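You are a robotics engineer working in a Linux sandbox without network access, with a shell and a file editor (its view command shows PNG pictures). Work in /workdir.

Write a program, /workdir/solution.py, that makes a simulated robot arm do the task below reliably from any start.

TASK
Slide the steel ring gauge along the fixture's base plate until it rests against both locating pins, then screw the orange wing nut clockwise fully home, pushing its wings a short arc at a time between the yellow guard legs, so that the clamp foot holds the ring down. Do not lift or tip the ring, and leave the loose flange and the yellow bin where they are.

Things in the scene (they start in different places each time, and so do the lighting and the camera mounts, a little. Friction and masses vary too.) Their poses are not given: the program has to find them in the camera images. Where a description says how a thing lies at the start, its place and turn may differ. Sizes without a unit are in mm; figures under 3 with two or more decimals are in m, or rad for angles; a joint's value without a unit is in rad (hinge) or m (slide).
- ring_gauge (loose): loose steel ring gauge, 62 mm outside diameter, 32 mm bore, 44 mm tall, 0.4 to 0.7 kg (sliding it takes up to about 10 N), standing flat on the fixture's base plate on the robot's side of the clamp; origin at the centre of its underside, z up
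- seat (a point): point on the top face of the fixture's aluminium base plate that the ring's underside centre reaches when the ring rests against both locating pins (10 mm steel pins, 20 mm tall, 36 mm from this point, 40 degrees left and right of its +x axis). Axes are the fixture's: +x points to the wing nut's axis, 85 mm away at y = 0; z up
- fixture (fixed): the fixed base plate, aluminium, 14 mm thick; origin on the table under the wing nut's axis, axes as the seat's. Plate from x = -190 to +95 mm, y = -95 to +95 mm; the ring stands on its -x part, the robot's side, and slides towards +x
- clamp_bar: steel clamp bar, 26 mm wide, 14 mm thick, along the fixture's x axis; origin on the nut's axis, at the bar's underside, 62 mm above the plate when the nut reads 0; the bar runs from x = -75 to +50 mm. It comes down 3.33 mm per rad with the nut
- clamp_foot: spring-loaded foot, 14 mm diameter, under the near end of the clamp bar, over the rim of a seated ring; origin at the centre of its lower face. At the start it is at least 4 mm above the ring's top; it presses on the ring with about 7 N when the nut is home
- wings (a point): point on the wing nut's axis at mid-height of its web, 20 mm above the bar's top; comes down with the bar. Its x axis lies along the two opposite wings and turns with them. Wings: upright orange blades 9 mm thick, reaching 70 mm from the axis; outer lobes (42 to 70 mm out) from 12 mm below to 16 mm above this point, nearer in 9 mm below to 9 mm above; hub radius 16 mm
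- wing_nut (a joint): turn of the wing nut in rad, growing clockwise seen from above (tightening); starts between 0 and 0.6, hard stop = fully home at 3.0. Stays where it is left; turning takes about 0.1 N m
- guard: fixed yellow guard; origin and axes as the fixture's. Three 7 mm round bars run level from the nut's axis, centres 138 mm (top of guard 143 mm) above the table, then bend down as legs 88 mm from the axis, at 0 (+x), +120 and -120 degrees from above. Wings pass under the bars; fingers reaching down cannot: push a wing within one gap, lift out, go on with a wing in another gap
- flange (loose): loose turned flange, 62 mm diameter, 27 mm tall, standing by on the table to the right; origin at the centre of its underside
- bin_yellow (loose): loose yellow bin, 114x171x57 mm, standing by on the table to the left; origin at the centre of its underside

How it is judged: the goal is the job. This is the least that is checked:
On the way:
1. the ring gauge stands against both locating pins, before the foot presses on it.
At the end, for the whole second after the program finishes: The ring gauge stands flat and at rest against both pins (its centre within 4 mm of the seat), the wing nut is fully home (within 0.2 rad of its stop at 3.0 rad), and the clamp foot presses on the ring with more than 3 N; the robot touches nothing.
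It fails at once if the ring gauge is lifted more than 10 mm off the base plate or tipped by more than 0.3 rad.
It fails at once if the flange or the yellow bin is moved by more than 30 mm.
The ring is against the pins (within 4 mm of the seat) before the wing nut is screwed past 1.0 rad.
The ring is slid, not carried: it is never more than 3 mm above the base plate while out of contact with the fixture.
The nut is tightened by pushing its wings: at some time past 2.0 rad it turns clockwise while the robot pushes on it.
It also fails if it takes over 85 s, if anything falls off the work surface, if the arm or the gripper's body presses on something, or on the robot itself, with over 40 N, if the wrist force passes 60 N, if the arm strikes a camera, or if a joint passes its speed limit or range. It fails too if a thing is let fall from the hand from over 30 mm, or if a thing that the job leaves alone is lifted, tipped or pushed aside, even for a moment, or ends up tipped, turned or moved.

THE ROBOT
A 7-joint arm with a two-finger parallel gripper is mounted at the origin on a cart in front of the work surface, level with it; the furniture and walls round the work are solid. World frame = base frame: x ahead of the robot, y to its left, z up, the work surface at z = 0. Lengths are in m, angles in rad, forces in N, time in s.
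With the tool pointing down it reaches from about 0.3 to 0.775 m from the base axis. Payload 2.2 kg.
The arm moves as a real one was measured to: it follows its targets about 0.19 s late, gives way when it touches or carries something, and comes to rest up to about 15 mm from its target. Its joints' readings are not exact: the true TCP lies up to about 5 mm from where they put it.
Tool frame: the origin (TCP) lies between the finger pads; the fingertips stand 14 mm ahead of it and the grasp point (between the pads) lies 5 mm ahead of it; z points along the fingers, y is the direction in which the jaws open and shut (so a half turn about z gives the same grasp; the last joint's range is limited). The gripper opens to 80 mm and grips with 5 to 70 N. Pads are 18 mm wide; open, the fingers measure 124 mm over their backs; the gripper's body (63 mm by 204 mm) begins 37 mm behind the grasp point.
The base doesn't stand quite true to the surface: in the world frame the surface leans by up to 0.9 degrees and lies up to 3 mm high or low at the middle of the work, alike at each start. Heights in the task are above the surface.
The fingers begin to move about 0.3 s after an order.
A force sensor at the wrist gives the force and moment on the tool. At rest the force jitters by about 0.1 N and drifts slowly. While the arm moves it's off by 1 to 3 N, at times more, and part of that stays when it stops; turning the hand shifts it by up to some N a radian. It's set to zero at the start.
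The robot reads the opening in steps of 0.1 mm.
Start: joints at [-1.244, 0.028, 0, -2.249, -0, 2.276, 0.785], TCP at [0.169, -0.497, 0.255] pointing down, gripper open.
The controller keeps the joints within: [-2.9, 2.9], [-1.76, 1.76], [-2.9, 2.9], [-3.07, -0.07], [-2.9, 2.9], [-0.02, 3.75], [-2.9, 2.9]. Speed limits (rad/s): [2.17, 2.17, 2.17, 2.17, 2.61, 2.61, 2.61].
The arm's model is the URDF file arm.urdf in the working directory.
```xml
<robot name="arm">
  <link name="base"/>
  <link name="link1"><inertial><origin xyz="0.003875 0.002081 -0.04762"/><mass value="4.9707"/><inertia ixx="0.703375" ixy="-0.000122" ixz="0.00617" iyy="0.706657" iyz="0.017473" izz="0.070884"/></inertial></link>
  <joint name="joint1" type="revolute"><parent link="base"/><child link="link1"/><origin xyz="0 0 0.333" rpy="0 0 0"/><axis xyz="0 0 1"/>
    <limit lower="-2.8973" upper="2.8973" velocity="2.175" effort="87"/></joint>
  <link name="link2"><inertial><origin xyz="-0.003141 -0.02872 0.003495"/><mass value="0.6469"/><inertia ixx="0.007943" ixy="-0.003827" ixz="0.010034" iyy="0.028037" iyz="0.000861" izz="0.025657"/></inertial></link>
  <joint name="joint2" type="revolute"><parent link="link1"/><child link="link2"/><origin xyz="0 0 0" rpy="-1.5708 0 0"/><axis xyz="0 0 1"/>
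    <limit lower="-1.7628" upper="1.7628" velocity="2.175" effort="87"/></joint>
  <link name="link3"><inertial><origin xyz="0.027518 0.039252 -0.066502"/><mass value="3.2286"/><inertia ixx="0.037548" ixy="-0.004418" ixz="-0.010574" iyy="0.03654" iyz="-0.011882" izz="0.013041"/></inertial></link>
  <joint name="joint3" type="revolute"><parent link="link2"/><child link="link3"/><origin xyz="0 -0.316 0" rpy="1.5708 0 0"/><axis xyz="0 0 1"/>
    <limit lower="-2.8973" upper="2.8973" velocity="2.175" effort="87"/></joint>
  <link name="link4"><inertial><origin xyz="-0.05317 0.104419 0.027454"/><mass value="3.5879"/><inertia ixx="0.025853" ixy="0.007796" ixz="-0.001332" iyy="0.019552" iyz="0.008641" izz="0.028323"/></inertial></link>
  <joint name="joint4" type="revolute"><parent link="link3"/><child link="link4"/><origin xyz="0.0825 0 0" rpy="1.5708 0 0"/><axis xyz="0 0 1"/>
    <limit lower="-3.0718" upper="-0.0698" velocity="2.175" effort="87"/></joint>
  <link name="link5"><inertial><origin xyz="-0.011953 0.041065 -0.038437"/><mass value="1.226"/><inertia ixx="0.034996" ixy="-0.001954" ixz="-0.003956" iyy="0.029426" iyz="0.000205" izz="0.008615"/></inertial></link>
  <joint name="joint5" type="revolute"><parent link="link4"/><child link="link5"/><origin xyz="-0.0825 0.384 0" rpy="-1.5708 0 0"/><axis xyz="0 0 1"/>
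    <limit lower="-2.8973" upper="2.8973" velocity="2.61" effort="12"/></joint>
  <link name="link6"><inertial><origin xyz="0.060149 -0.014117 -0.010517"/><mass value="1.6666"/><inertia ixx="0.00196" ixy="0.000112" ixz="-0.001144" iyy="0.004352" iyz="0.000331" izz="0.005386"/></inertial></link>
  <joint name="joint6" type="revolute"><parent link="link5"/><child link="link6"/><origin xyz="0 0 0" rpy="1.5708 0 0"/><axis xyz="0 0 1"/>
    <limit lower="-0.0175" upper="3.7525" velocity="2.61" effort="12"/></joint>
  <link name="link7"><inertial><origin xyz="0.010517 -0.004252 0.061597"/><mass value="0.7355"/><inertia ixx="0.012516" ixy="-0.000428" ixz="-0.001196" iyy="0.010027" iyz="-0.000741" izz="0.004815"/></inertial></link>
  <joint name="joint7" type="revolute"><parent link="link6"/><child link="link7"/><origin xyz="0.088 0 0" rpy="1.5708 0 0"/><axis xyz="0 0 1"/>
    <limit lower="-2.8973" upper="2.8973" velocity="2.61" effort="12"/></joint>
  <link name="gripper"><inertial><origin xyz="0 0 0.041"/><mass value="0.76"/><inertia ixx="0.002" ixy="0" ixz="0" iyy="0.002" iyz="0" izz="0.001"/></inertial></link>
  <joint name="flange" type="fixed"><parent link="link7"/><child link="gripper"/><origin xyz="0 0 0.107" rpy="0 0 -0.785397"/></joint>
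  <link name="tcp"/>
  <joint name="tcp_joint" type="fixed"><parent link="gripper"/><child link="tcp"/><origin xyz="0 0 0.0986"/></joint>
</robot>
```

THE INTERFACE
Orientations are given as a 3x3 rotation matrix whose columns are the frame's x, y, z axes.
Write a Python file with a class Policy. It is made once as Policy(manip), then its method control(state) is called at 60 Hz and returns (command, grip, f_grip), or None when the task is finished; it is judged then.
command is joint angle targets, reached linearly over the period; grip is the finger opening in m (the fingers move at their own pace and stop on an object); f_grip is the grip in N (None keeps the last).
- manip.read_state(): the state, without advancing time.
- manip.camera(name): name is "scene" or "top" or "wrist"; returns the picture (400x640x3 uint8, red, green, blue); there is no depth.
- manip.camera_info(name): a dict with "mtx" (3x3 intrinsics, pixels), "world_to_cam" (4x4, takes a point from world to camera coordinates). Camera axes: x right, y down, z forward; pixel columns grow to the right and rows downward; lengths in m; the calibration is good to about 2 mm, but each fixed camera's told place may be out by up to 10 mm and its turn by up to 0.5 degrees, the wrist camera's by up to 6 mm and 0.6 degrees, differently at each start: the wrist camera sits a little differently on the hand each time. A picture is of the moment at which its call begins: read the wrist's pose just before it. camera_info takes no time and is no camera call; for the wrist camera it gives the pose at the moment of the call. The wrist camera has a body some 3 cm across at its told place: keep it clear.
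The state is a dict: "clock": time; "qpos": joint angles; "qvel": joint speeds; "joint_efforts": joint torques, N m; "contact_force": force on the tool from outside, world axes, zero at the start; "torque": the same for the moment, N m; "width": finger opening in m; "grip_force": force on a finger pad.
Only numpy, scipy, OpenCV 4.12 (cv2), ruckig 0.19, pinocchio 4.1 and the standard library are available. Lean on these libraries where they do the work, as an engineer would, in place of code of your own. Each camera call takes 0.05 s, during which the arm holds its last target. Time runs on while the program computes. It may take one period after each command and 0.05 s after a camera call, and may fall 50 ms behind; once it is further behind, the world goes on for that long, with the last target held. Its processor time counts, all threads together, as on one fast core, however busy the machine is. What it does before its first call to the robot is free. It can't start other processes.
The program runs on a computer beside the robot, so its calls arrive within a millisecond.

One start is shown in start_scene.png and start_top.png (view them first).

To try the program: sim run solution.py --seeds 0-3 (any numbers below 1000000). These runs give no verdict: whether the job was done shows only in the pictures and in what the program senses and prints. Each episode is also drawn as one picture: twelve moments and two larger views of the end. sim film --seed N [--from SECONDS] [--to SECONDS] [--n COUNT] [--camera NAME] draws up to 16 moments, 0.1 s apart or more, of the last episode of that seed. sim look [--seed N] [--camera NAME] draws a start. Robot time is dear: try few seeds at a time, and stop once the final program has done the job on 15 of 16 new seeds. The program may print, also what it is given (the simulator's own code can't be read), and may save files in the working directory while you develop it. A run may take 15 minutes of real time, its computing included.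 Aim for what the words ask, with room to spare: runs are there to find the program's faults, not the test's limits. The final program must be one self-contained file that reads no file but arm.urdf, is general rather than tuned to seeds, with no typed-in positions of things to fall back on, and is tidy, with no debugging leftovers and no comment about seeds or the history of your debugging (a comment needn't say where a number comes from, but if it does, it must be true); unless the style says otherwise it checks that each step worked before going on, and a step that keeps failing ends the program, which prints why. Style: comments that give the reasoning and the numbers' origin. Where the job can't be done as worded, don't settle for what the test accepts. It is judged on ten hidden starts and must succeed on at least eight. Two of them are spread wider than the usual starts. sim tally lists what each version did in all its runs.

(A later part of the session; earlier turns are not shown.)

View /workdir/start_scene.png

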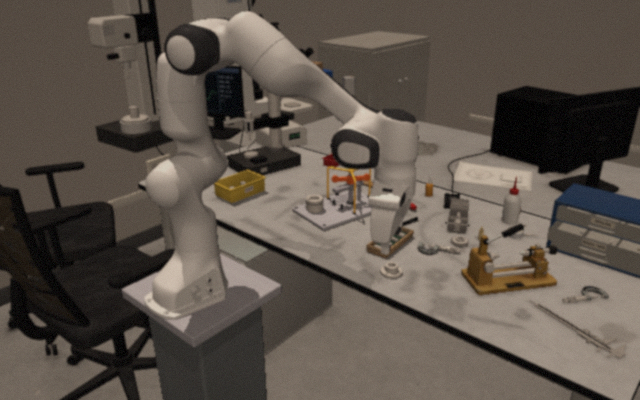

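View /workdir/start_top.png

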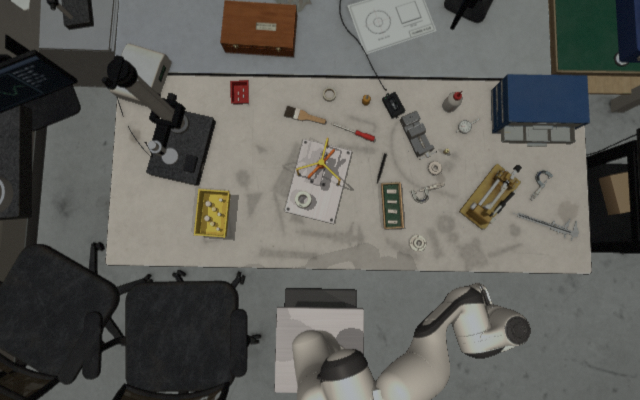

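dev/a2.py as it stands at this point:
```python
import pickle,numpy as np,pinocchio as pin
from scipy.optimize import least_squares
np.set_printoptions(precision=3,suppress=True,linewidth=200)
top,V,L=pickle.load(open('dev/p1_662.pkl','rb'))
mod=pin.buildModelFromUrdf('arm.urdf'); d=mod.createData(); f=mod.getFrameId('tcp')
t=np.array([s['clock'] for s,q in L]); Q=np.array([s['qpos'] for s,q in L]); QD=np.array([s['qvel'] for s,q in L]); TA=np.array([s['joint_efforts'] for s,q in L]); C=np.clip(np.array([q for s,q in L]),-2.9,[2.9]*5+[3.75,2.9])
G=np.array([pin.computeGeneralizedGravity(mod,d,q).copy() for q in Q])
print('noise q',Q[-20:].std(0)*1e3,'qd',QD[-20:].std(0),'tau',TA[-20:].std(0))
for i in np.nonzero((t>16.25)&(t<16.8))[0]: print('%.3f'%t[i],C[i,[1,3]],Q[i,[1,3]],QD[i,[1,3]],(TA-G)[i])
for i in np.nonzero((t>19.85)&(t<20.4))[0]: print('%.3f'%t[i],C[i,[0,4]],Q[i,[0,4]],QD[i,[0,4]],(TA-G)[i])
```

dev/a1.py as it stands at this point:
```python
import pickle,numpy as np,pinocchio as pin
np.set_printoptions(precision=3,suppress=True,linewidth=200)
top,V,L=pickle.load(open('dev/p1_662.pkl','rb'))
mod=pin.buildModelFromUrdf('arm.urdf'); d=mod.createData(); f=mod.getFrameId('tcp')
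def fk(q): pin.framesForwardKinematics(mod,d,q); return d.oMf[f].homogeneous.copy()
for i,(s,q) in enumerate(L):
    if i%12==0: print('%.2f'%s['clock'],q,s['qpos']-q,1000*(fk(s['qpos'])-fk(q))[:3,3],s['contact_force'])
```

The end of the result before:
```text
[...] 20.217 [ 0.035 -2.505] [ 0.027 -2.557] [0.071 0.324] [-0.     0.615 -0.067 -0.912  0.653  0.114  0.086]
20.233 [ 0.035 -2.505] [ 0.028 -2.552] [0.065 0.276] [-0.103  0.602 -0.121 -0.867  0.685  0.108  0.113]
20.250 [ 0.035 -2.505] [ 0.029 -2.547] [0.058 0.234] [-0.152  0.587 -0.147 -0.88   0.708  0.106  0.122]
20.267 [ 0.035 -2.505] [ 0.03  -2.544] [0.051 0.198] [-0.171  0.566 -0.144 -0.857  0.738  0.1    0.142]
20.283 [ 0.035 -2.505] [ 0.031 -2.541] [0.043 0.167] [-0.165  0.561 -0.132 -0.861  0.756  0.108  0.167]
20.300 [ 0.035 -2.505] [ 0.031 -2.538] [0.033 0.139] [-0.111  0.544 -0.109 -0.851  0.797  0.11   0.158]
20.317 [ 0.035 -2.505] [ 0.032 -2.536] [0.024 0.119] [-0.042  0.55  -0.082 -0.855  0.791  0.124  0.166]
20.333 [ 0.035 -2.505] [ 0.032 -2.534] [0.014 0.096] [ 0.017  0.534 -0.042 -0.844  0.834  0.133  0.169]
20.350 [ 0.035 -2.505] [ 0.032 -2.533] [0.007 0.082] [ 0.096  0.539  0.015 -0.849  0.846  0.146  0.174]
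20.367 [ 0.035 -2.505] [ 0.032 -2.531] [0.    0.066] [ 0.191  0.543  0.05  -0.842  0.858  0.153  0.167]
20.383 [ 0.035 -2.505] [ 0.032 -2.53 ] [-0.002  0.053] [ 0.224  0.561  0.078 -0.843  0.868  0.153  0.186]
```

```bash
cd /workdir; cat > dev/a3.py <<'E'
exec(open('dev/a2.py').read().split("print('noise")[0])
J=np.array([pin.computeFrameJacobian(mod,d,q,mod.getFrameId('gripper'),pin.LOCAL_WORLD_ALIGNED).copy() for q in Q])
Y=TA-G
for dl in [0.03,0.04,0.05,0.06,0.07,0.08]:
    tc=t+1/60
    Cd=np.array([np.interp(t-dl,tc,C[:,j]) for j in range(7)]).T
    E=Cd-Q; A=[]
    for j in range(7):
        a=np.zeros_like(E); a[:,j]=E[:,j]; A.append(a)
    for j in range(7):
        a=np.zeros_like(E); a[:,j]=-QD[:,j]; A.append(a)
    for X in (E,-QD):
        for sl in (slice(0,3),slice(3,6)):
            A.append(np.einsum('nij,nik,nk->nj',J[:,sl],J[:,sl],X))
    for j in range(7):
        a=np.zeros_like(E); a[:,j]=1; A.append(a)
    k=(t<14.6)|(t>16)
    A=np.stack(A,-1)[k][:,:6].reshape(-1,25); y=Y[k][:,:6].ravel()
    x=np.linalg.lstsq(A,y,rcond=None)[0]; print(dl,(A@x-y).std(),x)
for j in range(7):
    print(j,[Y[(QD[:,j]*s>.01)&(QD[:,j]*s<.1),j].mean().round(2) for s in (1,-1)])
E
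python3 dev/a3.py 2>&1
```

```text
0.03 0.2039505823526299 [ 41.137  32.071  49.464  24.493  19.859  29.358  -0.      7.302   7.044   5.832   4.378   2.731   4.323  -0.    281.701  10.735  33.646   1.663   0.003   0.032   0.023  -0.192  -0.016   0.01
   0.   ]
0.04 0.16839276013896487 [ 41.297  31.403  49.993  24.359  24.177  28.827   0.      6.935   7.079   6.285   4.503   3.233   3.801  -0.    313.137  11.964  34.809   1.773  -0.003   0.024   0.019  -0.179  -0.016   0.007
   0.   ]
0.05 0.12855841667531834 [ 41.064  30.547  50.57   24.197  28.481  28.271  -0.      6.495   7.097   5.899   4.657   3.632   3.282   0.    345.391  13.116  35.513   1.848  -0.007   0.018   0.015  -0.165  -0.017   0.004
   0.   ]
0.06 0.08624259187177488 [ 40.613  29.789  51.209  24.015  33.381  27.836  -0.      6.024   7.155   5.25    4.836   4.015   2.8    -0.    377.944  14.017  35.657   1.862  -0.011   0.013   0.012  -0.154  -0.018  -0.
   0.   ]
0.07 0.07389779653178696 [ 39.77   29.005  51.921  23.817  35.264  27.581  -0.      5.499   7.181   3.51    4.992   3.858   2.363   0.    406.476  14.573  34.861   1.808  -0.012   0.012   0.011  -0.146  -0.021  -0.004
   0.   ]
0.08 0.10869564834298844 [ 38.655  28.397  52.737  23.671  33.566  27.572  -0.      4.95    7.182   1.109   5.103   3.195   1.982   0.    428.545  14.711  32.998   1.685  -0.012   0.014   0.012  -0.142  -0.024  -0.007
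   0.   ]
0 [np.float64(0.79), np.float64(-0.65)]
1 [np.float64(0.55), np.float64(-1.55)]
2 [np.float64(1.35), np.float64(-0.7)]
3 [np.float64(0.19), np.float64(-1.18)]
4 [np.float64(0.94), np.float64(-0.8)]
5 [np.float64(0.87), np.float64(-1.08)]
6 [np.float64(0.32), np.float64(-0.35)]
```

```bash
cd /workdir; cat > solution.py <<'E'
"""Seat the ring gauge against the fixture's pins, then screw the wing nut home.

1. The top camera finds the guard roughly.
2. Wrist pictures at several hand turns fix the fixture and the wrist camera's true
   mount together; a light touch on the guard's hub fixes the height.
3. The half-open fingertips form a V that slides the ring into the pins.
4. The shut fingertips push a wing through one gap of the guard after another.

Units are m, rad, N and s. A hand pose is (x, y, z, yaw, tilt) of the TCP. "Local" means
the fixture's frame. A "bearing" is an angle round the nut's axis, clockwise from above,
from the fixture's +x axis.
"""
from collections import deque, namedtuple

import cv2
import numpy as np
import pinocchio as pin
import ruckig
from scipy.ndimage import map_coordinates
from scipy.optimize import least_squares

DT = 1 / 60
TIME_LIMIT = 85.0

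# ---- Geometry from the task description (local frame, heights above the table) ----
PLATE_TOP = 0.014
RING_RADIUS, BORE_RADIUS, RING_TOP = 0.031, 0.016, PLATE_TOP + 0.044
SEAT = np.array([-0.085, 0.0])
GUARD_Z, GUARD_TOP, LEG_RADIUS, ROD_RADIUS = 0.138, 0.143, 0.088, 0.0035
GAP = 2 * np.pi / 3
WING_Z = PLATE_TOP + 0.062 + 0.014 + 0.020      # plate, gap, bar, web's middle; nut at 0
WING_HALF, LOBE_RISE = 0.0045, 0.016
NUT_PITCH, NUT_HOME, NUT_START = 0.00333, 3.0, (0.0, 0.6)
TIP_AHEAD, PAD_HALF, OPEN = 0.014, 0.009, 0.08

# ---- Sliding the ring ----
V_OPENING = 0.040       # the pads meet the ring 40 degrees either side, as the pins do
V_TILT = 0.2            # leaning back, so that the tips touch first, low down: no tipping
V_CLEARANCE = 0.006     # tips over the plate; they then push below the pins' 20 mm tops
SEAT_FORCE = 9.0        # pressed on top of the sliding force once the ring meets the pins
SEAT_TOLERANCE = 0.002  # half of the 4 mm allowed; the rest is left for measuring error

# ---- Pushing the wings ----
PUSH_RADIUS = 0.060     # the shut tips, some 20 mm across, stay on the lobe (42 to 70 mm)
LOBE_OVERLAP = 0.013    # deep enough to push, yet the hand stays 6 mm over the guard at home
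HOVER_TIP = GUARD_TOP + 0.020
FINGER_AT_GUARD = (0.012, 0.022)    # half sizes of the shut fingers at the guard's height
FINGER_AT_WING = (0.010, 0.016)     # and at the lobes' height (along tool x, tool y)
ROD_CLEARANCE = 0.004   # left between finger and guard at the end of a push
STOP_FORCE = 9.0        # turning takes 0.1 N m / 60 mm = 1.7 N, sensor error up to 3 N
BUMP_FORCE = 7.0        # on a move that should touch nothing


class Failure(Exception):
    """A step could not be done; the message says why."""


def rot_z(angle):
    return pin.rpy.rpyToMatrix(0.0, 0.0, float(angle))


def hand_rotation(yaw, tilt):
    """Fingers down, tool x (the camera's side) at `yaw`; tilt swings the tips away from it."""
    return pin.rpy.rpyToMatrix(np.pi, float(tilt), float(yaw))


def rigid(translation, rotation):
    matrix = np.eye(4)
    matrix[:3, :3], matrix[:3, 3] = rotation, translation
    return matrix


def nudge(six):
    """Small rigid motion from a translation and a rotation vector."""
    return rigid(six[:3], pin.exp3(np.asarray(six[3:], float)))


def apply(matrix, points):
    return np.asarray(points) @ matrix[:3, :3].T + matrix[:3, 3]


def radial(bearing):
    return np.array([np.cos(bearing), -np.sin(bearing), 0.0])


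def wrap(angle):
    return (angle + np.pi) % (2 * np.pi) - np.pi


# ======================================== Arm ========================================

class Arm:
    """Kinematics, and a tracking loop round the arm's soft controller."""

    # Spring, damper, friction and delay of the arm's own controller, estimated from its
    # logged joint torques. Left alone it is some 600 N/m stiff and sticks 3 to 7 mm short.
    JOINT_K = np.array([40, 30, 50, 25, 35, 25, 10.0])
    JOINT_D = np.array([4, 6, 5, 5, 3, 2, 1.0])
    TOOL_K = np.array([400, 400, 400, 15, 15, 15.0])
    TOOL_D = np.array([37, 37, 37, 2, 2, 2.0])
    FRICTION = np.array([0.6, 0.9, 0.6, 0.6, 0.7, 0.7, 0.3])
    DELAY = 5                       # periods from a command to the reading it causes
    KP, KD, KI = 1.0, 0.07, 4.0     # outer loop, tuned on a model with those figures

    def __init__(self):
        self.model = pin.buildModelFromUrdf("arm.urdf")
        self.data = self.model.createData()
        self.tcp = self.model.getFrameId("tcp")
        self.flange = self.model.getFrameId("gripper")
        self.low = self.model.lowerPositionLimit + 0.03
        self.high = self.model.upperPositionLimit - 0.03

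    def fk(self, q):
        pin.framesForwardKinematics(self.model, self.data, q)
        return self.data.oMf[self.tcp].homogeneous.copy()

    def jacobian(self, q, frame):
        return pin.computeFrameJacobian(self.model, self.data, q, frame,
                                        pin.LOCAL_WORLD_ALIGNED)

    def ik_step(self, pose, q):
        """Joints for a pose close to that of q.

        The spare freedom keeps the elbow upright, and swings it out when joint 7 would
        otherwise near its limit (beyond 2.5 of 2.9 rad).
        """
        rotation = hand_rotation(*pose[3:])
        spare = np.linalg.svd(self.jacobian(q, self.tcp))[2][-1]
        slope = q[2] * spare[2] + 25 * (q[6] - np.clip(q[6], -2.5, 2.5)) * spare[6]
        q = q - spare * 0.8 * np.tanh(3 * slope) * DT
        for _ in range(3):
            now = self.fk(q)
            error = np.r_[pose[:3] - now[:3, 3], pin.log3(rotation @ now[:3, :3].T)]
            jac = self.jacobian(q, self.tcp)
            q = q + jac.T @ np.linalg.solve(jac @ jac.T + 1e-4 * np.eye(6), error)
            q = np.clip(q, self.low, self.high)
        if np.linalg.norm(pose[:3] - self.fk(q)[:3, 3]) > 0.003:
            raise Failure(f"the hand cannot reach {np.round(pose, 3)}")
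        return q

    def restart(self, q):
        """Begin tracking afresh from q, dropping any push that has built up."""
        self.plan = deque([q] * (self.DELAY + 2), maxlen=self.DELAY + 2)
        self.integral = np.zeros(7)

    def command(self, q_plan, q, q_speed, integrate):
        """Joint targets that make the arm follow the plan DELAY periods later."""
        plan = self.plan
        plan.append(q_plan)
        speed = (plan[-1] - plan[-2]) / DT
        jac = self.jacobian(q_plan, self.flange)
        stiffness = np.diag(self.JOINT_K) + jac.T @ (self.TOOL_K[:, None] * jac)
        drag = (self.JOINT_D * speed + jac.T @ (self.TOOL_D * (jac @ speed))
                + self.FRICTION * np.tanh(speed / 0.01))
        error = plan[1] - q
        speed_error = (plan[1] - plan[0]) / DT - q_speed
        if integrate:
            self.integral = np.clip(self.integral + self.KI * DT * error, -0.15, 0.15)
        target = (q_plan + np.linalg.solve(stiffness, drag)
                  + self.KP * error + self.KD * speed_error + self.integral)
        return np.clip(target, self.low, self.high)


def progress(speed, acceleration):
    """Jerk-limited progress from 0 to 1, one value per period."""
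    request, trajectory = ruckig.InputParameter(1), ruckig.Trajectory(1)
    request.current_position, request.target_position = [0.0], [1.0]
    request.max_velocity, request.max_acceleration = [speed], [acceleration]
    request.max_jerk = [6 * acceleration]
    ruckig.Ruckig(1).calculate(request, trajectory)
    for time in np.arange(DT, trajectory.duration + DT, DT):
        yield trajectory.at_time(min(time, trajectory.duration))[0][0]


# ======================================= Vision =======================================

# A wrist picture: intrinsics, the TCP's pose, and what is derived from the pixels.
View = namedtuple("View", "mtx hand hue colourful log_grey")


def make_view(image, mtx, hand):
    hsv = cv2.cvtColor(cv2.GaussianBlur(image, (0, 0), 0.6).astype(np.float32), cv2.COLOR_RGB2HSV)
    # Only paint is this saturated; saturation and hue are the same in light and shadow.
    colourful = (hsv[..., 1] > 0.5) & (hsv[..., 2] > 25) & (hsv[..., 0] < 80)
    grey = cv2.GaussianBlur(image.astype(np.float32).mean(axis=2), (0, 0), 0.7)
    return View(mtx, hand, hsv[..., 0], colourful, np.log(grey + 10))


def project(mtx, to_camera, points):
    seen = apply(to_camera, points)
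    return (seen @ mtx.T)[..., :2] / np.maximum(seen[..., 2:], 1e-3)


def sample(image, pixels):
    """Bilinear values at (column, row) positions; NaN outside the picture."""
    return map_coordinates(np.asarray(image, np.float32), [pixels[..., 1], pixels[..., 0]],
                           order=1, cval=np.nan)


def find_guard_from_above(image, info):
    """Rough fixture pose: the best three-armed yellow star at the guard's height."""
    cell = 0.003
    xs, ys = np.arange(0.25, 0.95, cell), np.arange(-0.5, 0.5, cell)    # all within reach
    grid = np.stack([*np.meshgrid(xs, ys), np.full((len(ys), len(xs)), GUARD_Z)], axis=-1)
    rgb = image.astype(np.float32)
    yellow = np.clip(np.minimum(rgb[..., 0], rgb[..., 1]) - rgb[..., 2], 0, 60)
    plan = np.nan_to_num(sample(yellow, project(info["mtx"], info["world_to_cam"], grid)))
    half = int(LEG_RADIUS / cell) + 4
    dx, dy = np.meshgrid(*[np.arange(-half, half + 1) * cell] * 2)

    def arm_response(angle):
        """Yellow along a ray, less yellow beside it: a solid patch like the bin scores 0."""
        along = dx * np.cos(angle) + dy * np.sin(angle)
        across = np.abs(dy * np.cos(angle) - dx * np.sin(angle))
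        span = (along > 0.02) & (along < LEG_RADIUS)
        on, beside = span & (across < 0.004), span & (across > 0.008) & (across < 0.014)
        return cv2.filter2D(plan, -1, (on / on.sum() - beside / beside.sum()).astype(np.float32))

    # The star repeats every 120 degrees; the ring's side faces the robot, so +x is within 60.
    best = (-np.inf, None)
    for yaw in np.arange(-GAP / 2, GAP / 2, 0.06):
        score = np.minimum.reduce([arm_response(yaw + k * GAP) for k in range(3)])
        row, column = np.unravel_index(score.argmax(), score.shape)
        if score[row, column] > best[0]:
            best = (score[row, column], rigid([xs[column], ys[row], 0.0], rot_z(yaw)))
    if best[0] < 10:
        raise Failure("the top camera does not show the guard")
    return best[1]


def guard_samples():
    """Points on the centre lines of the guard's bars and legs, and the lines' directions."""
    points, directions = [], []
    for k in range(3):
        out, up = radial(k * GAP), np.array([0, 0, 1.0])
        for r in np.linspace(0.022, 0.078, 15):
            points.append(r * out + GUARD_Z * up)
            directions.append(out)
        for z in np.linspace(0.026, 0.126, 15):
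            points.append(LEG_RADIUS * out + z * up)
            directions.append(up)
    return np.array(points), np.array(directions)


class Scene:
    """What is known of the fixture's pose and the wrist camera's mount, and how to see more."""

    POINTS, DIRECTIONS = guard_samples()

    def __init__(self, fixture, mount):
        self.fixture = fixture      # local -> world, as the arm's joint readings have it
        self.mount = mount          # camera -> tool
        self.hue_split = None       # orange lies below this hue, yellow above

    def to_camera(self, view):
        return np.linalg.inv(view.hand @ self.mount) @ self.fixture

    def learn_colours(self, views):
        """Split orange from yellow under this start's lighting, by Otsu's method."""
        hues = []
        bearings = np.linspace(0, 2 * np.pi, 24)
        rim = np.array([0.08 * radial(b) + [0, 0, z] for b in bearings for z in (0.1, GUARD_Z)])
        for view in views:
            region = np.zeros(view.hue.shape, np.uint8)
            outline = project(view.mtx, self.to_camera(view), rim).astype(np.int32)
            cv2.fillConvexPoly(region, cv2.convexHull(outline), 1)
            hues.append(view.hue[view.colourful & (region > 0)])
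        hues = np.concatenate(hues).astype(np.uint8)
        if len(hues) < 1000:
            raise Failure("the wrist camera does not show the guard and the nut")
        split = cv2.threshold(hues[None], 0, 1, cv2.THRESH_OTSU)[0]
        self.hue_split = (np.median(hues[hues <= split]) + np.median(hues[hues > split]) + 1) / 2

    def match_guard(self, view, reach):
        """Look up to `reach` either side of each guard sample for the middle of a yellow rod.

        Returns the samples matched, the pixels found and the search directions.
        """
        to_camera = self.to_camera(view)
        pixels = project(view.mtx, to_camera, self.POINTS)
        along = project(view.mtx, to_camera, self.POINTS + 1e-3 * self.DIRECTIONS) - pixels
        scale = view.mtx[0, 0] / apply(to_camera, self.POINTS)[:, 2]    # pixels per metre
        length = np.linalg.norm(along, axis=1)
        normals = np.c_[-along[:, 1], along[:, 0]] / length[:, None]
        step = 0.0001
        offsets = np.arange(-reach - 2 * ROD_RADIUS, reach + 2 * ROD_RADIUS, step)
        lines = pixels[:, None] + offsets[:, None] * (scale[:, None] * normals)[:, None]
        profiles = sample(view.colourful & (view.hue > self.hue_split), lines)
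        matched, found = [], []
        for i in np.flatnonzero(length > 0.25e-3 * scale):     # not those seen end-on
            if np.isnan(profiles[i]).any():
                continue
            edges = np.diff(np.r_[0, profiles[i] > 0.5, 0].astype(int))
            starts, ends = np.flatnonzero(edges > 0), np.flatnonzero(edges < 0)
            whole = np.abs((ends - starts) * step - 2 * ROD_RADIUS) < 0.0015
            middles = offsets[0] + step * (starts + ends - 1)[whole] / 2
            if len(middles) and np.abs(middles).min() < reach:
                matched.append(i)
                found.append(pixels[i] + middles[np.abs(middles).argmin()] * scale[i] * normals[i])
        return self.POINTS[matched], np.reshape(found, (-1, 2)), normals[matched]

    def fit(self, views, reaches, fixture_spread, mount_spread):
        """Adjust fixture and mount, each within its 6 given spreads, until the guard fits.

        Returns whether it does; if not, both are left as they were.
        """
        fixture, mount = self.fixture, self.mount
        spread = np.r_[fixture_spread, mount_spread]
        free = spread > 0

        def place(x):
            change = np.zeros(12)
            change[free] = x * spread[free]
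            self.fixture = fixture @ nudge(change[:6])
            self.mount = rigid(mount[:3, 3] + change[6:9], pin.exp3(change[9:]) @ mount[:3, :3])

        def misfit(x, matches):
            place(x)
            return np.concatenate(
                [((project(view.mtx, self.to_camera(view), points) - found) * normals).sum(axis=1)
                 for view, (points, found, normals) in zip(views, matches)] + [x])

        x = np.zeros(free.sum())
        for reach in reaches:
            matches = [self.match_guard(view, reach) for view in views]
            x = least_squares(misfit, x, args=(matches,), loss="soft_l1", max_nfev=15).x
            errors = np.abs(misfit(x, matches)[:-len(x)])
        good = (errors < 1.5).sum() >= max(20 * len(views), 0.7 * len(errors))
        if not good:
            self.fixture, self.mount = fixture, mount
        return good

    def find_ring(self, views, centre, half_size):
        """Local xy of the ring within a box: where both circles of its top face show edges.

        Shadows have edges too, but they lie at another height and so disagree between views.
        """
        cell = 0.0005
        pad = int(RING_RADIUS / cell) + 4
        xs, ys = (c + cell * np.arange(-int(h / cell) - pad, int(h / cell) + pad + 1)
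                  for c, h in zip(centre, half_size))
        grid = np.stack([*np.meshgrid(xs, ys), np.full((len(ys), len(xs)), RING_TOP)], axis=-1)
        dx, dy = np.meshgrid(*[np.arange(-pad, pad + 1) * cell] * 2)
        # The edges are chamfered, so they show about half a millimetre into the face.
        band = sum(np.exp(-0.5 * ((np.hypot(dx, dy) - r) / 0.0005) ** 2)
                   for r in (RING_RADIUS - 0.0005, BORE_RADIUS + 0.0005))
        band /= band.sum()
        twice = 2 * np.arctan2(dy, dx)      # doubled angles: light-to-dark counts as dark-to-light
        score = 0
        for view in views:
            plan = sample(view.log_grey, project(view.mtx, self.to_camera(view), grid))
            gy, gx = np.nan_to_num(np.gradient(plan))
            power = gx ** 2 + gy ** 2 + 0.01 ** 2      # faint edges count nearly as strong ones
            for field, kernel in (((gx ** 2 - gy ** 2) / power, band * np.cos(twice)),
                                  (2 * gx * gy / power, band * np.sin(twice))):
                score = score + cv2.matchTemplate(field.astype(np.float32),
                                                  kernel.astype(np.float32), cv2.TM_CCORR)
        row, column = np.unravel_index(score.argmax(), score.shape)
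        if score[row, column] / len(views) < 0.2:
            return None
        return np.array([xs[column + pad], ys[row + pad]])

    def find_nut(self, views, low, high):
        """The nut's turn between low and high: the one that puts both lobes on orange.

        The wings lie along the fixture's x axis when the nut reads 0.
        """
        turns = np.arange(low, high, 0.004)
        # The lobes' outline is taken as a circle within the given 42 to 70 mm, on both faces.
        lobes = np.array([(side * (0.056 + 0.0135 * np.cos(a)), face, 0.002 + 0.0135 * np.sin(a))
                          for a in np.linspace(0, 2 * np.pi, 24, endpoint=False)
                          for side in (-1, 1) for face in (-WING_HALF, WING_HALF)])
        points = np.array([lobes @ rot_z(-t).T + [0, 0, WING_Z - NUT_PITCH * t] for t in turns])
        score = np.zeros(len(turns))
        for view in views:
            # Yellow may hide a wing, so it counts neither for nor against.
            vote = np.where(view.colourful, 1.0 * (view.hue <= self.hue_split), -1.0)
            vote = cv2.GaussianBlur(vote.astype(np.float32), (0, 0), 1.5)
            pixels = project(view.mtx, self.to_camera(view), points)
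            score += np.nan_to_num(sample(vote, pixels)).mean(axis=1) / len(views)
        if score.max() - score.min() < 0.3:
            return None
        return turns[score > score.max() - 0.02].mean()


# ================================== Planning a push ==================================

def finger_bearing(clearance):
    """Angle from a guard bar at which fingers held parallel to it have this clearance."""
    return np.arcsin((FINGER_AT_GUARD[0] + ROD_RADIUS + clearance) / PUSH_RADIUS)


def plan_push(turn):
    """The gap to push in, and the fingers' way in: (gap's first bearing, entry, clearance).

    The fingers enter parallel to the gap's first bar, behind a wing, where bar and wing
    are equally far off, or 10 mm off the wing if there is more room. Of the wings that
    leave 3 mm or more, the one with the longest arc before it is taken.
    """
    options = []
    for wing in (turn, turn + np.pi):
        first, into = wing // GAP * GAP, wing % GAP
        entries = np.arange(finger_bearing(0.0), into, 0.005)
        if len(entries) == 0 or into > GAP - 0.25:
            continue
        for twist in np.linspace(0, 1, 5):      # with room to spare they may turn radial
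            jaws = twist * entries
            def clearance(line, half, offset):
                angle = np.abs(line - jaws)
                return (PUSH_RADIUS * np.sin(np.minimum(np.abs(line - entries), np.pi / 2))
                        - half[0] * np.cos(angle) - half[1] * np.sin(angle) - offset)
            room = np.minimum(clearance(0.0, FINGER_AT_GUARD, ROD_RADIUS),
                              clearance(into, FINGER_AT_WING, WING_HALF))
            i = np.flatnonzero(room >= min(room.max(), 0.010))[-1]
            options.append((room[i] >= 0.003, -into, round(min(room[i], 0.010), 4), twist,
                            first, entries[i], jaws[i], room[i]))
    if not options or not max(options)[0]:
        raise Failure(f"no room behind either wing with the nut at {turn:.2f} rad")
    return max(options)[4:7]


# ======================================= The job =======================================

class Policy:
    """Runs the job as a generator that yields once per control period."""

    def __init__(self, manip):
        self.manip = manip
        self.arm = Arm()
        self.state = manip.read_state()
        self.grip = OPEN
        self.forces = deque(maxlen=4)       # averaged, against the jitter while moving
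        self.pose = np.zeros(5)
        self.let_go()
        self.steps = self.job()

    def control(self, state):
        self.state = state
        self.forces.append(np.array(state["contact_force"]))
        try:
            next(self.steps)
            self.q_plan = self.arm.ik_step(self.pose, self.q_plan)
        except StopIteration:
            return None
        except Failure as failure:
            print(f"Giving up at {state['clock']:.1f} s: {failure}")
            return None
        command = self.arm.command(self.q_plan, np.array(state["qpos"]),
                                   np.array(state["qvel"]), self.integrate)
        return command, self.grip, 40.0

    # ---- Sensing ----

    def hand(self):
        return self.arm.fk(np.array(self.state["qpos"]))

    def force(self):
        return np.mean(self.forces, axis=0)

    def take_view(self):
        self.state = self.manip.read_state()
        mtx = np.array(self.manip.camera_info("wrist")["mtx"])
        return make_view(self.manip.camera("wrist"), mtx, self.hand())

    def look(self):
        """Take a view and re-centre the fixture on it.

        The joint readings' error changes by a millimetre or two from place to place, so
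        the fixture is measured afresh from wherever the hand is about to work.
        """
        for _ in range(2):
            yield from self.settle()
            view = self.take_view()
            if self.scene.fit([view], (0.006, 0.003), [0.002] * 3 + [0.003] * 3, np.zeros(6)):
                return view
        raise Failure("the wrist camera has lost the guard")

    # ---- Moving ----

    def let_go(self):
        """Make the hand's present pose the plan, so that it stops pressing."""
        self.q_plan = np.array(self.state["qpos"])
        self.arm.restart(self.q_plan)
        self.integrate = True
        hand = self.hand()
        yaw = np.arctan2(hand[1, 0], hand[0, 0])
        self.pose = np.r_[hand[:3, 3], self.pose[3] + wrap(yaw - self.pose[3]), self.pose[4]]

    def at(self, local, yaw, tilt=0.0):
        """Hand pose with the TCP at a local point and a yaw relative to the fixture's."""
        fixture = self.scene.fixture
        return np.r_[apply(fixture, local), yaw + np.arctan2(fixture[1, 0], fixture[0, 0]), tilt]

    def local_hand(self):
        return apply(np.linalg.inv(self.scene.fixture), self.hand()[:3, 3])

    def wait(self, seconds):
        for _ in range(round(seconds / DT)):
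            yield

    def settle(self):
        """Wait, 1 s at most, until the hand is within 1.5 mm of the plan and nearly still."""
        yield from self.wait(0.15)
        for _ in range(50):
            if (np.linalg.norm(self.hand()[:3, 3] - self.pose[:3]) < 0.0015
                    and np.abs(self.state["qvel"]).max() < 0.03):
                return
            yield

    def follow(self, path, length, turn, speed, stop=None):
        """Move along path(0..1) of this length and hand turn; True if `stop` cut it short."""
        # 1.7 rad/s of hand turn is two thirds of joint 7's limit.
        length, turn = max(length, 1e-4), max(abs(turn), 1e-4)
        for u in progress(min(speed / length, 1.7 / turn), min(0.6 / length, 4.0 / turn)):
            self.pose = path(u)
            yield
            if stop and stop():
                return True
        for _ in range(Arm.DELAY if stop else 0):
            yield
            if stop():
                return True
        return False

    def move(self, goal, speed=0.35, stop=None):
        start, change = self.pose, goal - self.pose
        return (yield from self.follow(lambda u: start + u * change, np.linalg.norm(change[:3]),
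                                       change[3], speed, stop))

    def pushed(self, threshold, direction=None):
        """A test of whether the force, along a direction if given, has grown this much."""
        before = self.force()
        if direction is None:
            return lambda: np.linalg.norm(self.force() - before) > threshold
        return lambda: (self.force() - before) @ direction > threshold

    def rise_to(self, tip_height):
        goal = self.pose.copy()
        goal[2] += tip_height + TIP_AHEAD - apply(np.linalg.inv(self.scene.fixture), goal[:3])[2]
        yield from self.move(goal, 0.2)

    # ---- Steps ----

    def job(self):
        ring, turn = yield from self.survey()
        yield from self.touch_guard()
        yield from self.seat_ring(ring)
        yield from self.tighten(turn)
        print(f"Done at {self.state['clock']:.1f} s")

    def survey(self):
        """Find fixture, ring and nut, and calibrate the wrist camera.

        Turning the hand swings the mount's error round while the fixture stays put,
        which tells the two apart in all but the mount's height along the tool.
        """
        fixture = find_guard_from_above(self.manip.camera("top"), self.manip.camera_info("top"))
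        self.state = self.manip.read_state()
        camera = np.linalg.inv(self.manip.camera_info("wrist")["world_to_cam"])
        self.scene = scene = Scene(fixture, np.linalg.inv(self.hand()) @ camera)
        views = []
        for yaw in (-1.2, 0.3, 1.8):
            # From here guard and ring are both in view, and the tips 80 mm over the guard.
            yield from self.move(self.at([-0.045, 0, 0.24], yaw))
            yield from self.settle()
            views.append(self.take_view())
        scene.learn_colours(views)
        # The spreads follow the stated errors of the top camera, the table and the mount.
        if not scene.fit(views, (0.03, 0.015, 0.006, 0.003),
                         [0.02, 0.02, 0.01, 0.015, 0.015, 0.1], [0.004, 0.004, 0] + [0.007] * 3):
            raise Failure("the guard in the wrist pictures does not fit its model")
        ring = scene.find_ring(views, (-0.135, 0.0), (0.055, 0.09))     # the plate's near part
        turn = scene.find_nut(views, NUT_START[0] - 0.4, NUT_START[1] + 0.4)
        if ring is None or turn is None:
            raise Failure(f"cannot see the {'ring' if ring is None else 'wing nut'}")
        print(f"Ring at {np.round(ring * 1000, 1)} mm, nut at {turn:.2f} rad")
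        return ring, turn

    def touch_guard(self):
        """Touch the guard's hub to find the one error that the survey cannot see."""
        scene, height, yaw = self.scene, GUARD_TOP + TIP_AHEAD, 2.2
        self.grip = 0.0
        yield from self.move(self.at([0, 0, height + 0.014], yaw), 0.2)
        yield from self.settle()
        touched = yield from self.move(self.at([0, 0, height - 0.014], yaw), 0.012,
                                       self.pushed(4.0, np.array([0, 0, 1.0])))
        if not touched:
            raise Failure("the guard's hub is not where the cameras put it")
        error = self.local_hand()[2] - height
        # The fixture is that much higher than it looked, so the camera is too (tool z is down).
        scene.fixture = scene.fixture @ rigid([0, 0, error], np.eye(3))
        scene.mount = rigid([0, 0, -error], np.eye(3)) @ scene.mount
        self.let_go()
        yield from self.rise_to(HOVER_TIP)

    def seat_ring(self, ring):
        """Slide the ring home, then look at it, until it is seen to be seated."""
        for _ in range(3):
            met_pins = yield from self.slide_ring(ring)
            self.grip = OPEN
            yield from self.move(self.at([-0.085, 0, HOVER_TIP + TIP_AHEAD + 0.015], 2.6))
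            view = yield from self.look()
            ring = self.scene.find_ring([view], (SEAT + ring) / 2, np.abs(SEAT - ring) / 2 + 0.02)
            if ring is None:
                raise Failure("cannot see the ring after sliding it")
            miss = np.linalg.norm(ring - SEAT)
            print(f"Ring {miss * 1000:.1f} mm from the seat, pins felt: {met_pins}")
            if met_pins and miss < SEAT_TOLERANCE:
                return
        raise Failure("the ring will not seat against the pins")

    def slide_ring(self, ring):
        """One push from behind with the fingertips as a V; True if the pins were felt.

        The camera's side of the hand faces the robot: facing the fixture it would meet
        the wings.
        """
        near = SEAT - [0.008, 0]        # from here the ring goes straight in between the pins
        if ring[0] > near[0] - 0.005:
            near = ring
        heading = np.arctan2(near[1] - ring[1], near[0] - ring[0])
        # Facing halfway between both legs of the way keeps each well within the V.
        facing = np.clip(heading / 2, -0.4, 0.4)
        rotation = hand_rotation(np.pi + facing, V_TILT)
        ahead = rot_z(facing)[:2, 0]
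        leading_edge = rotation @ [-PAD_HALF, 0, TIP_AHEAD]
        lowest_edge = rotation @ [PAD_HALF, 0, TIP_AHEAD]
        behind = np.sqrt(RING_RADIUS ** 2 - (V_OPENING / 2) ** 2)

        def holding(centre, tip=PLATE_TOP + V_CLEARANCE):
            """The hand's pose when the V holds a ring with this centre."""
            xy = centre - behind * ahead - leading_edge[:2]
            return self.at([*xy, tip - lowest_edge[2]], np.pi + facing, V_TILT)

        self.grip = V_OPENING
        start = ring - 0.012 * ahead
        yield from self.move(holding(start, HOVER_TIP))
        yield from self.move(holding(start, RING_TOP + 0.012), 0.2)
        yield from self.settle()
        if (yield from self.move(holding(start), 0.05, self.pushed(BUMP_FORCE))):
            raise Failure("the fingers met something on the way down behind the ring")
        yield from self.settle()

        back = -self.scene.fixture[:3, 0]
        free = self.force()
        jammed = self.pushed(25.0)      # sliding takes 10 N at most
        loads = [0.0]

        def note_load():
            loads.append((self.force() - free) @ back)
            return jammed()

        yield from self.move(holding(ring), 0.03, jammed)
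        if (yield from self.move(holding(near), 0.03, note_load)):
            raise Failure("the ring jammed on its way to the pins")
        # The plan runs on past the seat, since the arm gives way.
        limit = np.clip(np.percentile(loads, 75), 6.0, 12.0) + SEAT_FORCE
        met_pins = yield from self.move(holding(SEAT + [0.02, 0]), 0.012,
                                        lambda: (self.force() - free) @ back > limit)
        if met_pins:
            # Rocking sideways under load rolls a ring that rests on one pin on to the
            # other; a ring that rests on both cannot climb out.
            self.integrate = False
            pressed, side = self.pose, np.r_[self.scene.fixture[:3, 1], 0, 0]
            yield from self.follow(lambda u: pressed + 0.005 * np.sin(2 * np.pi * u) * side,
                                   0.02, 0.0, 0.02)
        self.let_go()
        yield from self.move(self.pose + np.r_[-0.012 * self.scene.fixture[:3, :2] @ ahead
                                               + [0, 0, 0.004], 0, 0], 0.05)
        yield from self.rise_to(HOVER_TIP)
        return met_pins

    def tighten(self, turn):
        """Push wings until the stop has been felt and the nut is seen to be home."""
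        self.grip = 0.0
        stalls = 0
        while stalls < 3:
            if self.state["clock"] > TIME_LIMIT - 9:    # a push takes about 8 s
                raise Failure(f"out of time with the nut at {turn:.2f} rad")
            before = turn
            blocked = yield from self.push_wing(turn)
            view = yield from self.look()
            turn = self.scene.find_nut([view], before - 0.4, min(before + GAP, NUT_HOME) + 0.4)
            if turn is None:
                raise Failure("cannot see the wing nut")
            print(f"Nut at {turn:.2f} rad, stop felt: {blocked}")
            if blocked and turn > NUT_HOME - 0.06:
                return
            stalls += turn < before + 0.1
        raise Failure(f"the nut stays at {turn:.2f} rad")

    def push_wing(self, turn):
        """Reach into a gap, push its wing on, lift out; True if the wing met a stop."""
        first, entry, entry_jaws = plan_push(turn)
        # Ending parallel to the next bar, the fingers get closest to it.
        last = GAP - finger_bearing(ROD_CLEARANCE)
        final_turn = min(turn + GAP - (turn - first) % np.pi, NUT_HOME)
        depth = WING_Z + LOBE_RISE - NUT_PITCH * final_turn - LOBE_OVERLAP
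        # Of the two hand turns that give the same jaws, take the one that keeps joint 7
        # nearer its middle, where the yaw is the arm's azimuth + 45 degrees.
        fixture = self.scene.fixture
        middle = (np.arctan2(fixture[1, 3], fixture[0, 3]) + np.pi / 4
                  - np.arctan2(fixture[1, 0], fixture[0, 0]))
        mid_jaws = (entry_jaws + GAP) / 2
        yaw = middle + wrap(2 * (np.pi / 2 - first - mid_jaws - middle)) / 2 + mid_jaws

        def on_arc(u, tip=depth):
            bearing = first + entry + u * (last - entry)
            jaws = entry_jaws + u * (GAP - entry_jaws)
            return self.at(PUSH_RADIUS * radial(bearing) + [0, 0, tip + TIP_AHEAD], yaw - jaws)

        yield from self.move(on_arc(0, HOVER_TIP))
        yield from self.look()
        yield from self.move(on_arc(0, HOVER_TIP - 0.01), 0.05)
        if (yield from self.move(on_arc(0), 0.05, self.pushed(BUMP_FORCE))):
            print("The fingers met something on the way into the gap")
            self.let_go()
            yield from self.rise_to(HOVER_TIP)
            return False

        arc = PUSH_RADIUS * (last - entry)
        resisted = self.pushed(STOP_FORCE)
        blocked = yield from self.follow(on_arc, arc, GAP - entry_jaws, 0.035, resisted)
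        if not blocked and final_turn == NUT_HOME:
            # Close to home: give the tracking loop time to build up force against the stop.
            blocked = yield from self.follow(lambda u: on_arc(1 + u * 0.003 / arc), 0.003, 0.0,
                                             0.004, resisted)
        # Back off 5 mm before lifting, so as not to drag on the wing or the guard.
        self.let_go()
        x, y, _ = self.local_hand()
        reached = wrap(np.arctan2(-y, x) - first - entry) / (last - entry)
        yield from self.move(on_arc(reached - 0.005 / arc), 0.05)
        yield from self.rise_to(HOVER_TIP)
        return blocked
E
cat > dev/t_vis.py <<'E'
import sys,pickle,time; sys.path.insert(0,'.')
from solution import *
np.set_printoptions(precision=4,suppress=True,linewidth=200)
top,V,L=pickle.load(open('dev/p1_662.pkl','rb'))
for v in V: print((np.linalg.inv(v['T'])@np.linalg.inv(v['info']['world_to_cam']))[:3,3])
t=time.process_time(); F=find_guard_from_above(*top); print(F,time.process_time()-t)
mount=np.linalg.inv(V[0]['T'])@np.linalg.inv(V[0]['info']['world_to_cam'])
views=[make_view(v['im'],v['info']['mtx'],v['T']) for v in V]
S=Scene(F,mount); vs=views[3:6]; S.learn_colours(vs); print(S.hue_split)
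t=time.process_time()
print(S.fit(vs,(0.03, 0.015, 0.006, 0.003),[0.02, 0.02, 0.01, 0.015, 0.015, 0.1], [0.004, 0.004, 0] + [0.007] * 3),time.process_time()-t)
print(S.fixture,S.mount@np.linalg.inv(mount),S.mount[:3,3]-mount[:3,3],sep='\n')
r=S.find_ring(vs,(-.135,0),(.055,.09)); a=S.find_nut(vs,-.4,1);print(r,a,time.process_time()-t)
F=S.fixture; I=[]
for v,raw in zip(views[1:],V[1:]):
    S.fixture=F; t=time.process_time()
    ok=S.fit([v],(0.006, 0.003), [0.002] * 3 + [0.003] * 3, np.zeros(6))
    print(ok,(np.linalg.inv(F)@S.fixture)[:3,3],S.find_ring([v],(-.135,0),(.055,.09)),S.find_nut([v],-.4,2),len(S.match_guard(v,.003)[0]),time.process_time()-t)
    im=raw['im'][...,::-1].copy(); an=np.linspace(0,6.28,40)
    P=np.vstack([S.POINTS]+[np.c_[r[0]+R*np.cos(an),r[1]+R*np.sin(an),0*an+RING_TOP] for R in (.031,.016)]+[[[-.0574,s*.0231,.034] for s in (1,-1)]]+[np.c_[.056+.014*np.cos(an),0*an+f,WING_Z+.002-NUT_PITCH*a+.014*np.sin(an)]@rot_z(-a+k).T for k in (0,np.pi) for f in (-.0045,.0045)])
    for p in project(v.mtx,S.to_camera(v),P):
        if abs(p).max()<2000: cv2.circle(im,tuple(np.round(p*8).astype(int)),6,(255,0,0),-1,cv2.LINE_AA,3)
    I.append(im)
cv2.imwrite('m.png',np.vstack([np.hstack(I[:2]),np.hstack(I[2:4]),np.hstack(I[4:6])]))
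for t in np.arange(0,3.05,.1):
    try: print('%.1f'%t,np.degrees(plan_push(t)))
    except Failure as e: print(e)
E
python3 dev/t_vis.py
```

View /workdir/m.png

```text
[ 0.0704 -0.0063 -0.0773]
[ 0.0704 -0.0062 -0.0773]
[ 0.0704 -0.0062 -0.0773]
[ 0.0704 -0.0062 -0.0773]
[ 0.0704 -0.0062 -0.0773]
[ 0.0704 -0.0063 -0.0773]
[ 0.0704 -0.0062 -0.0773]
[[ 0.9645  0.264   0.      0.67  ]
 [-0.264   0.9645 -0.      0.055 ]
 [-0.      0.      1.      0.    ]
 [ 0.      0.      0.      1.    ]] 1.3656888570000003
37.0
True 0.39813615599999963
[[ 0.9592  0.2825 -0.0149  0.6676]
 [-0.2824  0.9593  0.0076  0.0508]
 [ 0.0164 -0.003   0.9999  0.0065]
 [ 0.      0.      0.      1.    ]]
[[ 1.      0.0004  0.0009  0.0023]
 [-0.0004  1.      0.0063 -0.0026]
 [-0.0009 -0.0063  1.      0.    ]
 [ 0.      0.      0.      1.    ]]
[ 0.0022 -0.0031  0.    ]
[-0.1335 -0.002 ] 0.46250000000000074 0.7081196160000003
True [ 0.0002 -0.0001  0.0006] [-0.1345 -0.0025] 0.5560000000000008 32 0.16290399300000047
True [-0.0005  0.0004  0.0003] [-0.1335 -0.002 ] 0.5520000000000008 35 0.16866794600000024
True [-0. -0.  0.] [-0.134 -0.002] 0.45000000000000073 75 0.17270499500000014
True [ 0.0001 -0.     -0.    ] [-0.133 -0.003] 0.5840000000000009 55 0.15826798699999944
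True [-0.0002 -0.     -0.001 ] [-0.1335 -0.002 ] 0.48800000000000077 25 0.15705019099999973
True [-0.0072  0.0012 -0.0027] [-0.1345 -0.003 ] 0.4800000000000008 22 0.18189729500000063
0.0 [120.      26.1439   0.    ]
0.1 [120.      32.1599  16.08  ]
0.2 [120.      39.8949  39.8949]
0.3 [120.      45.6244  45.6244]
0.4 [120.     51.354  51.354]
0.5 [120.      57.0836  57.0836]
0.6 [120.      62.8132  62.8132]
0.7 [120.      68.5427  68.5427]
0.8 [ 0.     18.9819  0.    ]
0.9 [ 0.     21.5602  0.    ]
1.0 [ 0.    24.425  0.   ]
1.1 [ 0.     29.0087  7.2522]
1.2 [ 0.     35.5977 26.6983]
1.3 [ 0.     42.7596 42.7596]
1.4 [ 0.     48.4892 48.4892]
1.5 [ 0.     54.2188 54.2188]
1.6 [ 0.     59.9484 59.9484]
1.7 [ 0.    65.678 65.678]
1.8 [ 0.     71.4075 71.4075]
1.9 [240.      20.4143   0.    ]
2.0 [240.      22.9926   0.    ]
2.1 [240.      26.4303   0.    ]
2.2 [240.      32.4464  16.2232]
2.3 [240.      40.1813  40.1813]
2.4 [240.      45.9109  45.9109]
2.5 [240.      51.6405  51.6405]
2.6 [240.      57.3701  57.3701]
2.7 [240.      63.0996  63.0996]
2.8 [240.      68.8292  68.8292]
2.9 [120.      19.2684   0.    ]
3.0 [120.      21.8467   0.    ]
```

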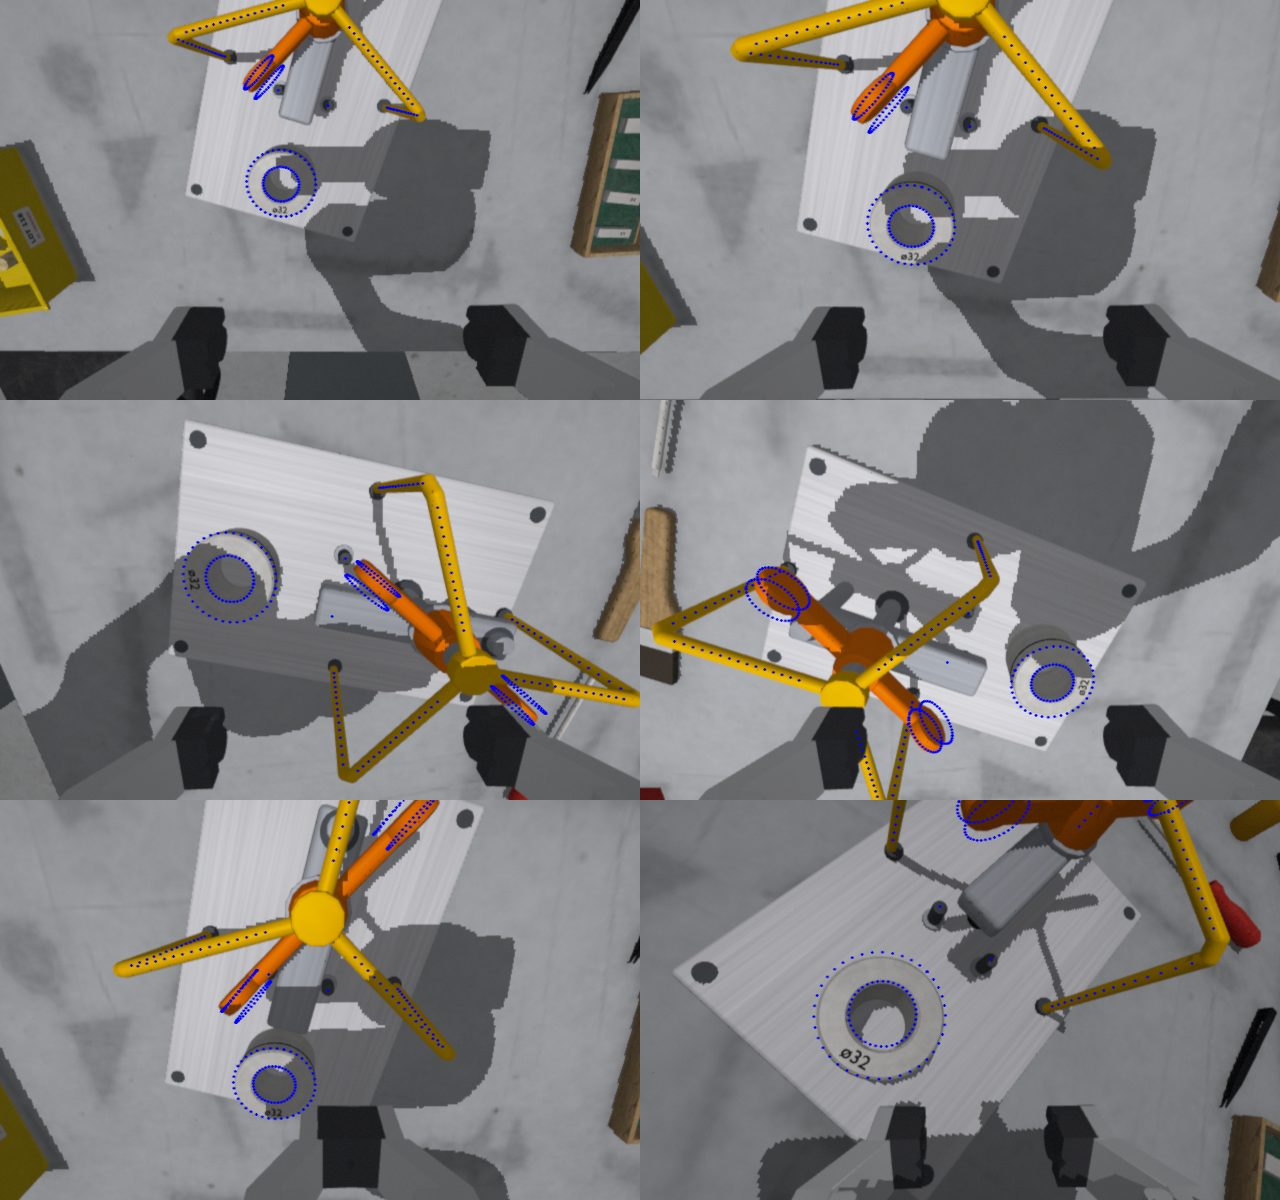

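```bash
cd /workdir; python3 - <<'E'
import re
s=open('solution.py').read()
a=s.index("        # The lobes' outline is taken"); b=s.index("        points = np.array([lobes @")
s=s[:a]+'''        # Points just inside both lobes, whose outline is round.
        lobes = np.array([(side * (0.056 + 0.011 * np.cos(a)), face, 0.002 + 0.011 * np.sin(a))
                          for a in np.linspace(0, 2 * np.pi, 12, endpoint=False)
                          for side in (-1, 1) for face in np.linspace(-WING_HALF, WING_HALF, 7)])
'''+s[b:]
s=s.replace("        return turns[score > score.max() - 0.02].mean()","        return np.average(turns, weights=np.maximum(score - score.max() + 0.15, 0))")
open('solution.py','w').write(s)
E
python3 dev/t_vis.py | grep -E "^True|^\[-0.1"; python3 -c "
import cv2,pickle,numpy as np
top,V,L=pickle.load(open('dev/p1_662.pkl','rb'))
m=cv2.imread('m.png')
f=lambda a:cv2.resize(a,(600,600),interpolation=cv2.INTER_CUBIC)
cv2.imwrite('z.png',np.vstack([np.hstack([f(V[6]['im'][140:300,160:320,::-1]),f(m[940:1100,800:960])]),np.hstack([f(m[540:780,730:970]),f(m[520:640,170:290])])]))"
```

View /workdir/z.png

```text
True 0.4193119700000003
[-0.1335 -0.002 ] 0.5168095857897921 0.7409352340000002
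True [ 0.0002 -0.0001  0.0006] [-0.1345 -0.0025] 0.5236352891479247 32 0.16222827100000003
True [-0.0005  0.0004  0.0003] [-0.1335 -0.002 ] 0.5250320115422977 35 0.18072919799999987
True [-0. -0.  0.] [-0.134 -0.002] 0.5135249956973197 75 0.191402364
True [ 0.0001 -0.     -0.    ] [-0.133 -0.003] 0.5233871472910354 55 0.1851882749999998
True [-0.0002 -0.     -0.001 ] [-0.1335 -0.002 ] 0.5172565602290676 25 0.17276554700000002
True [-0.0072  0.0012 -0.0027] [-0.1345 -0.003 ] 0.505324616127661 22 0.199929751
```

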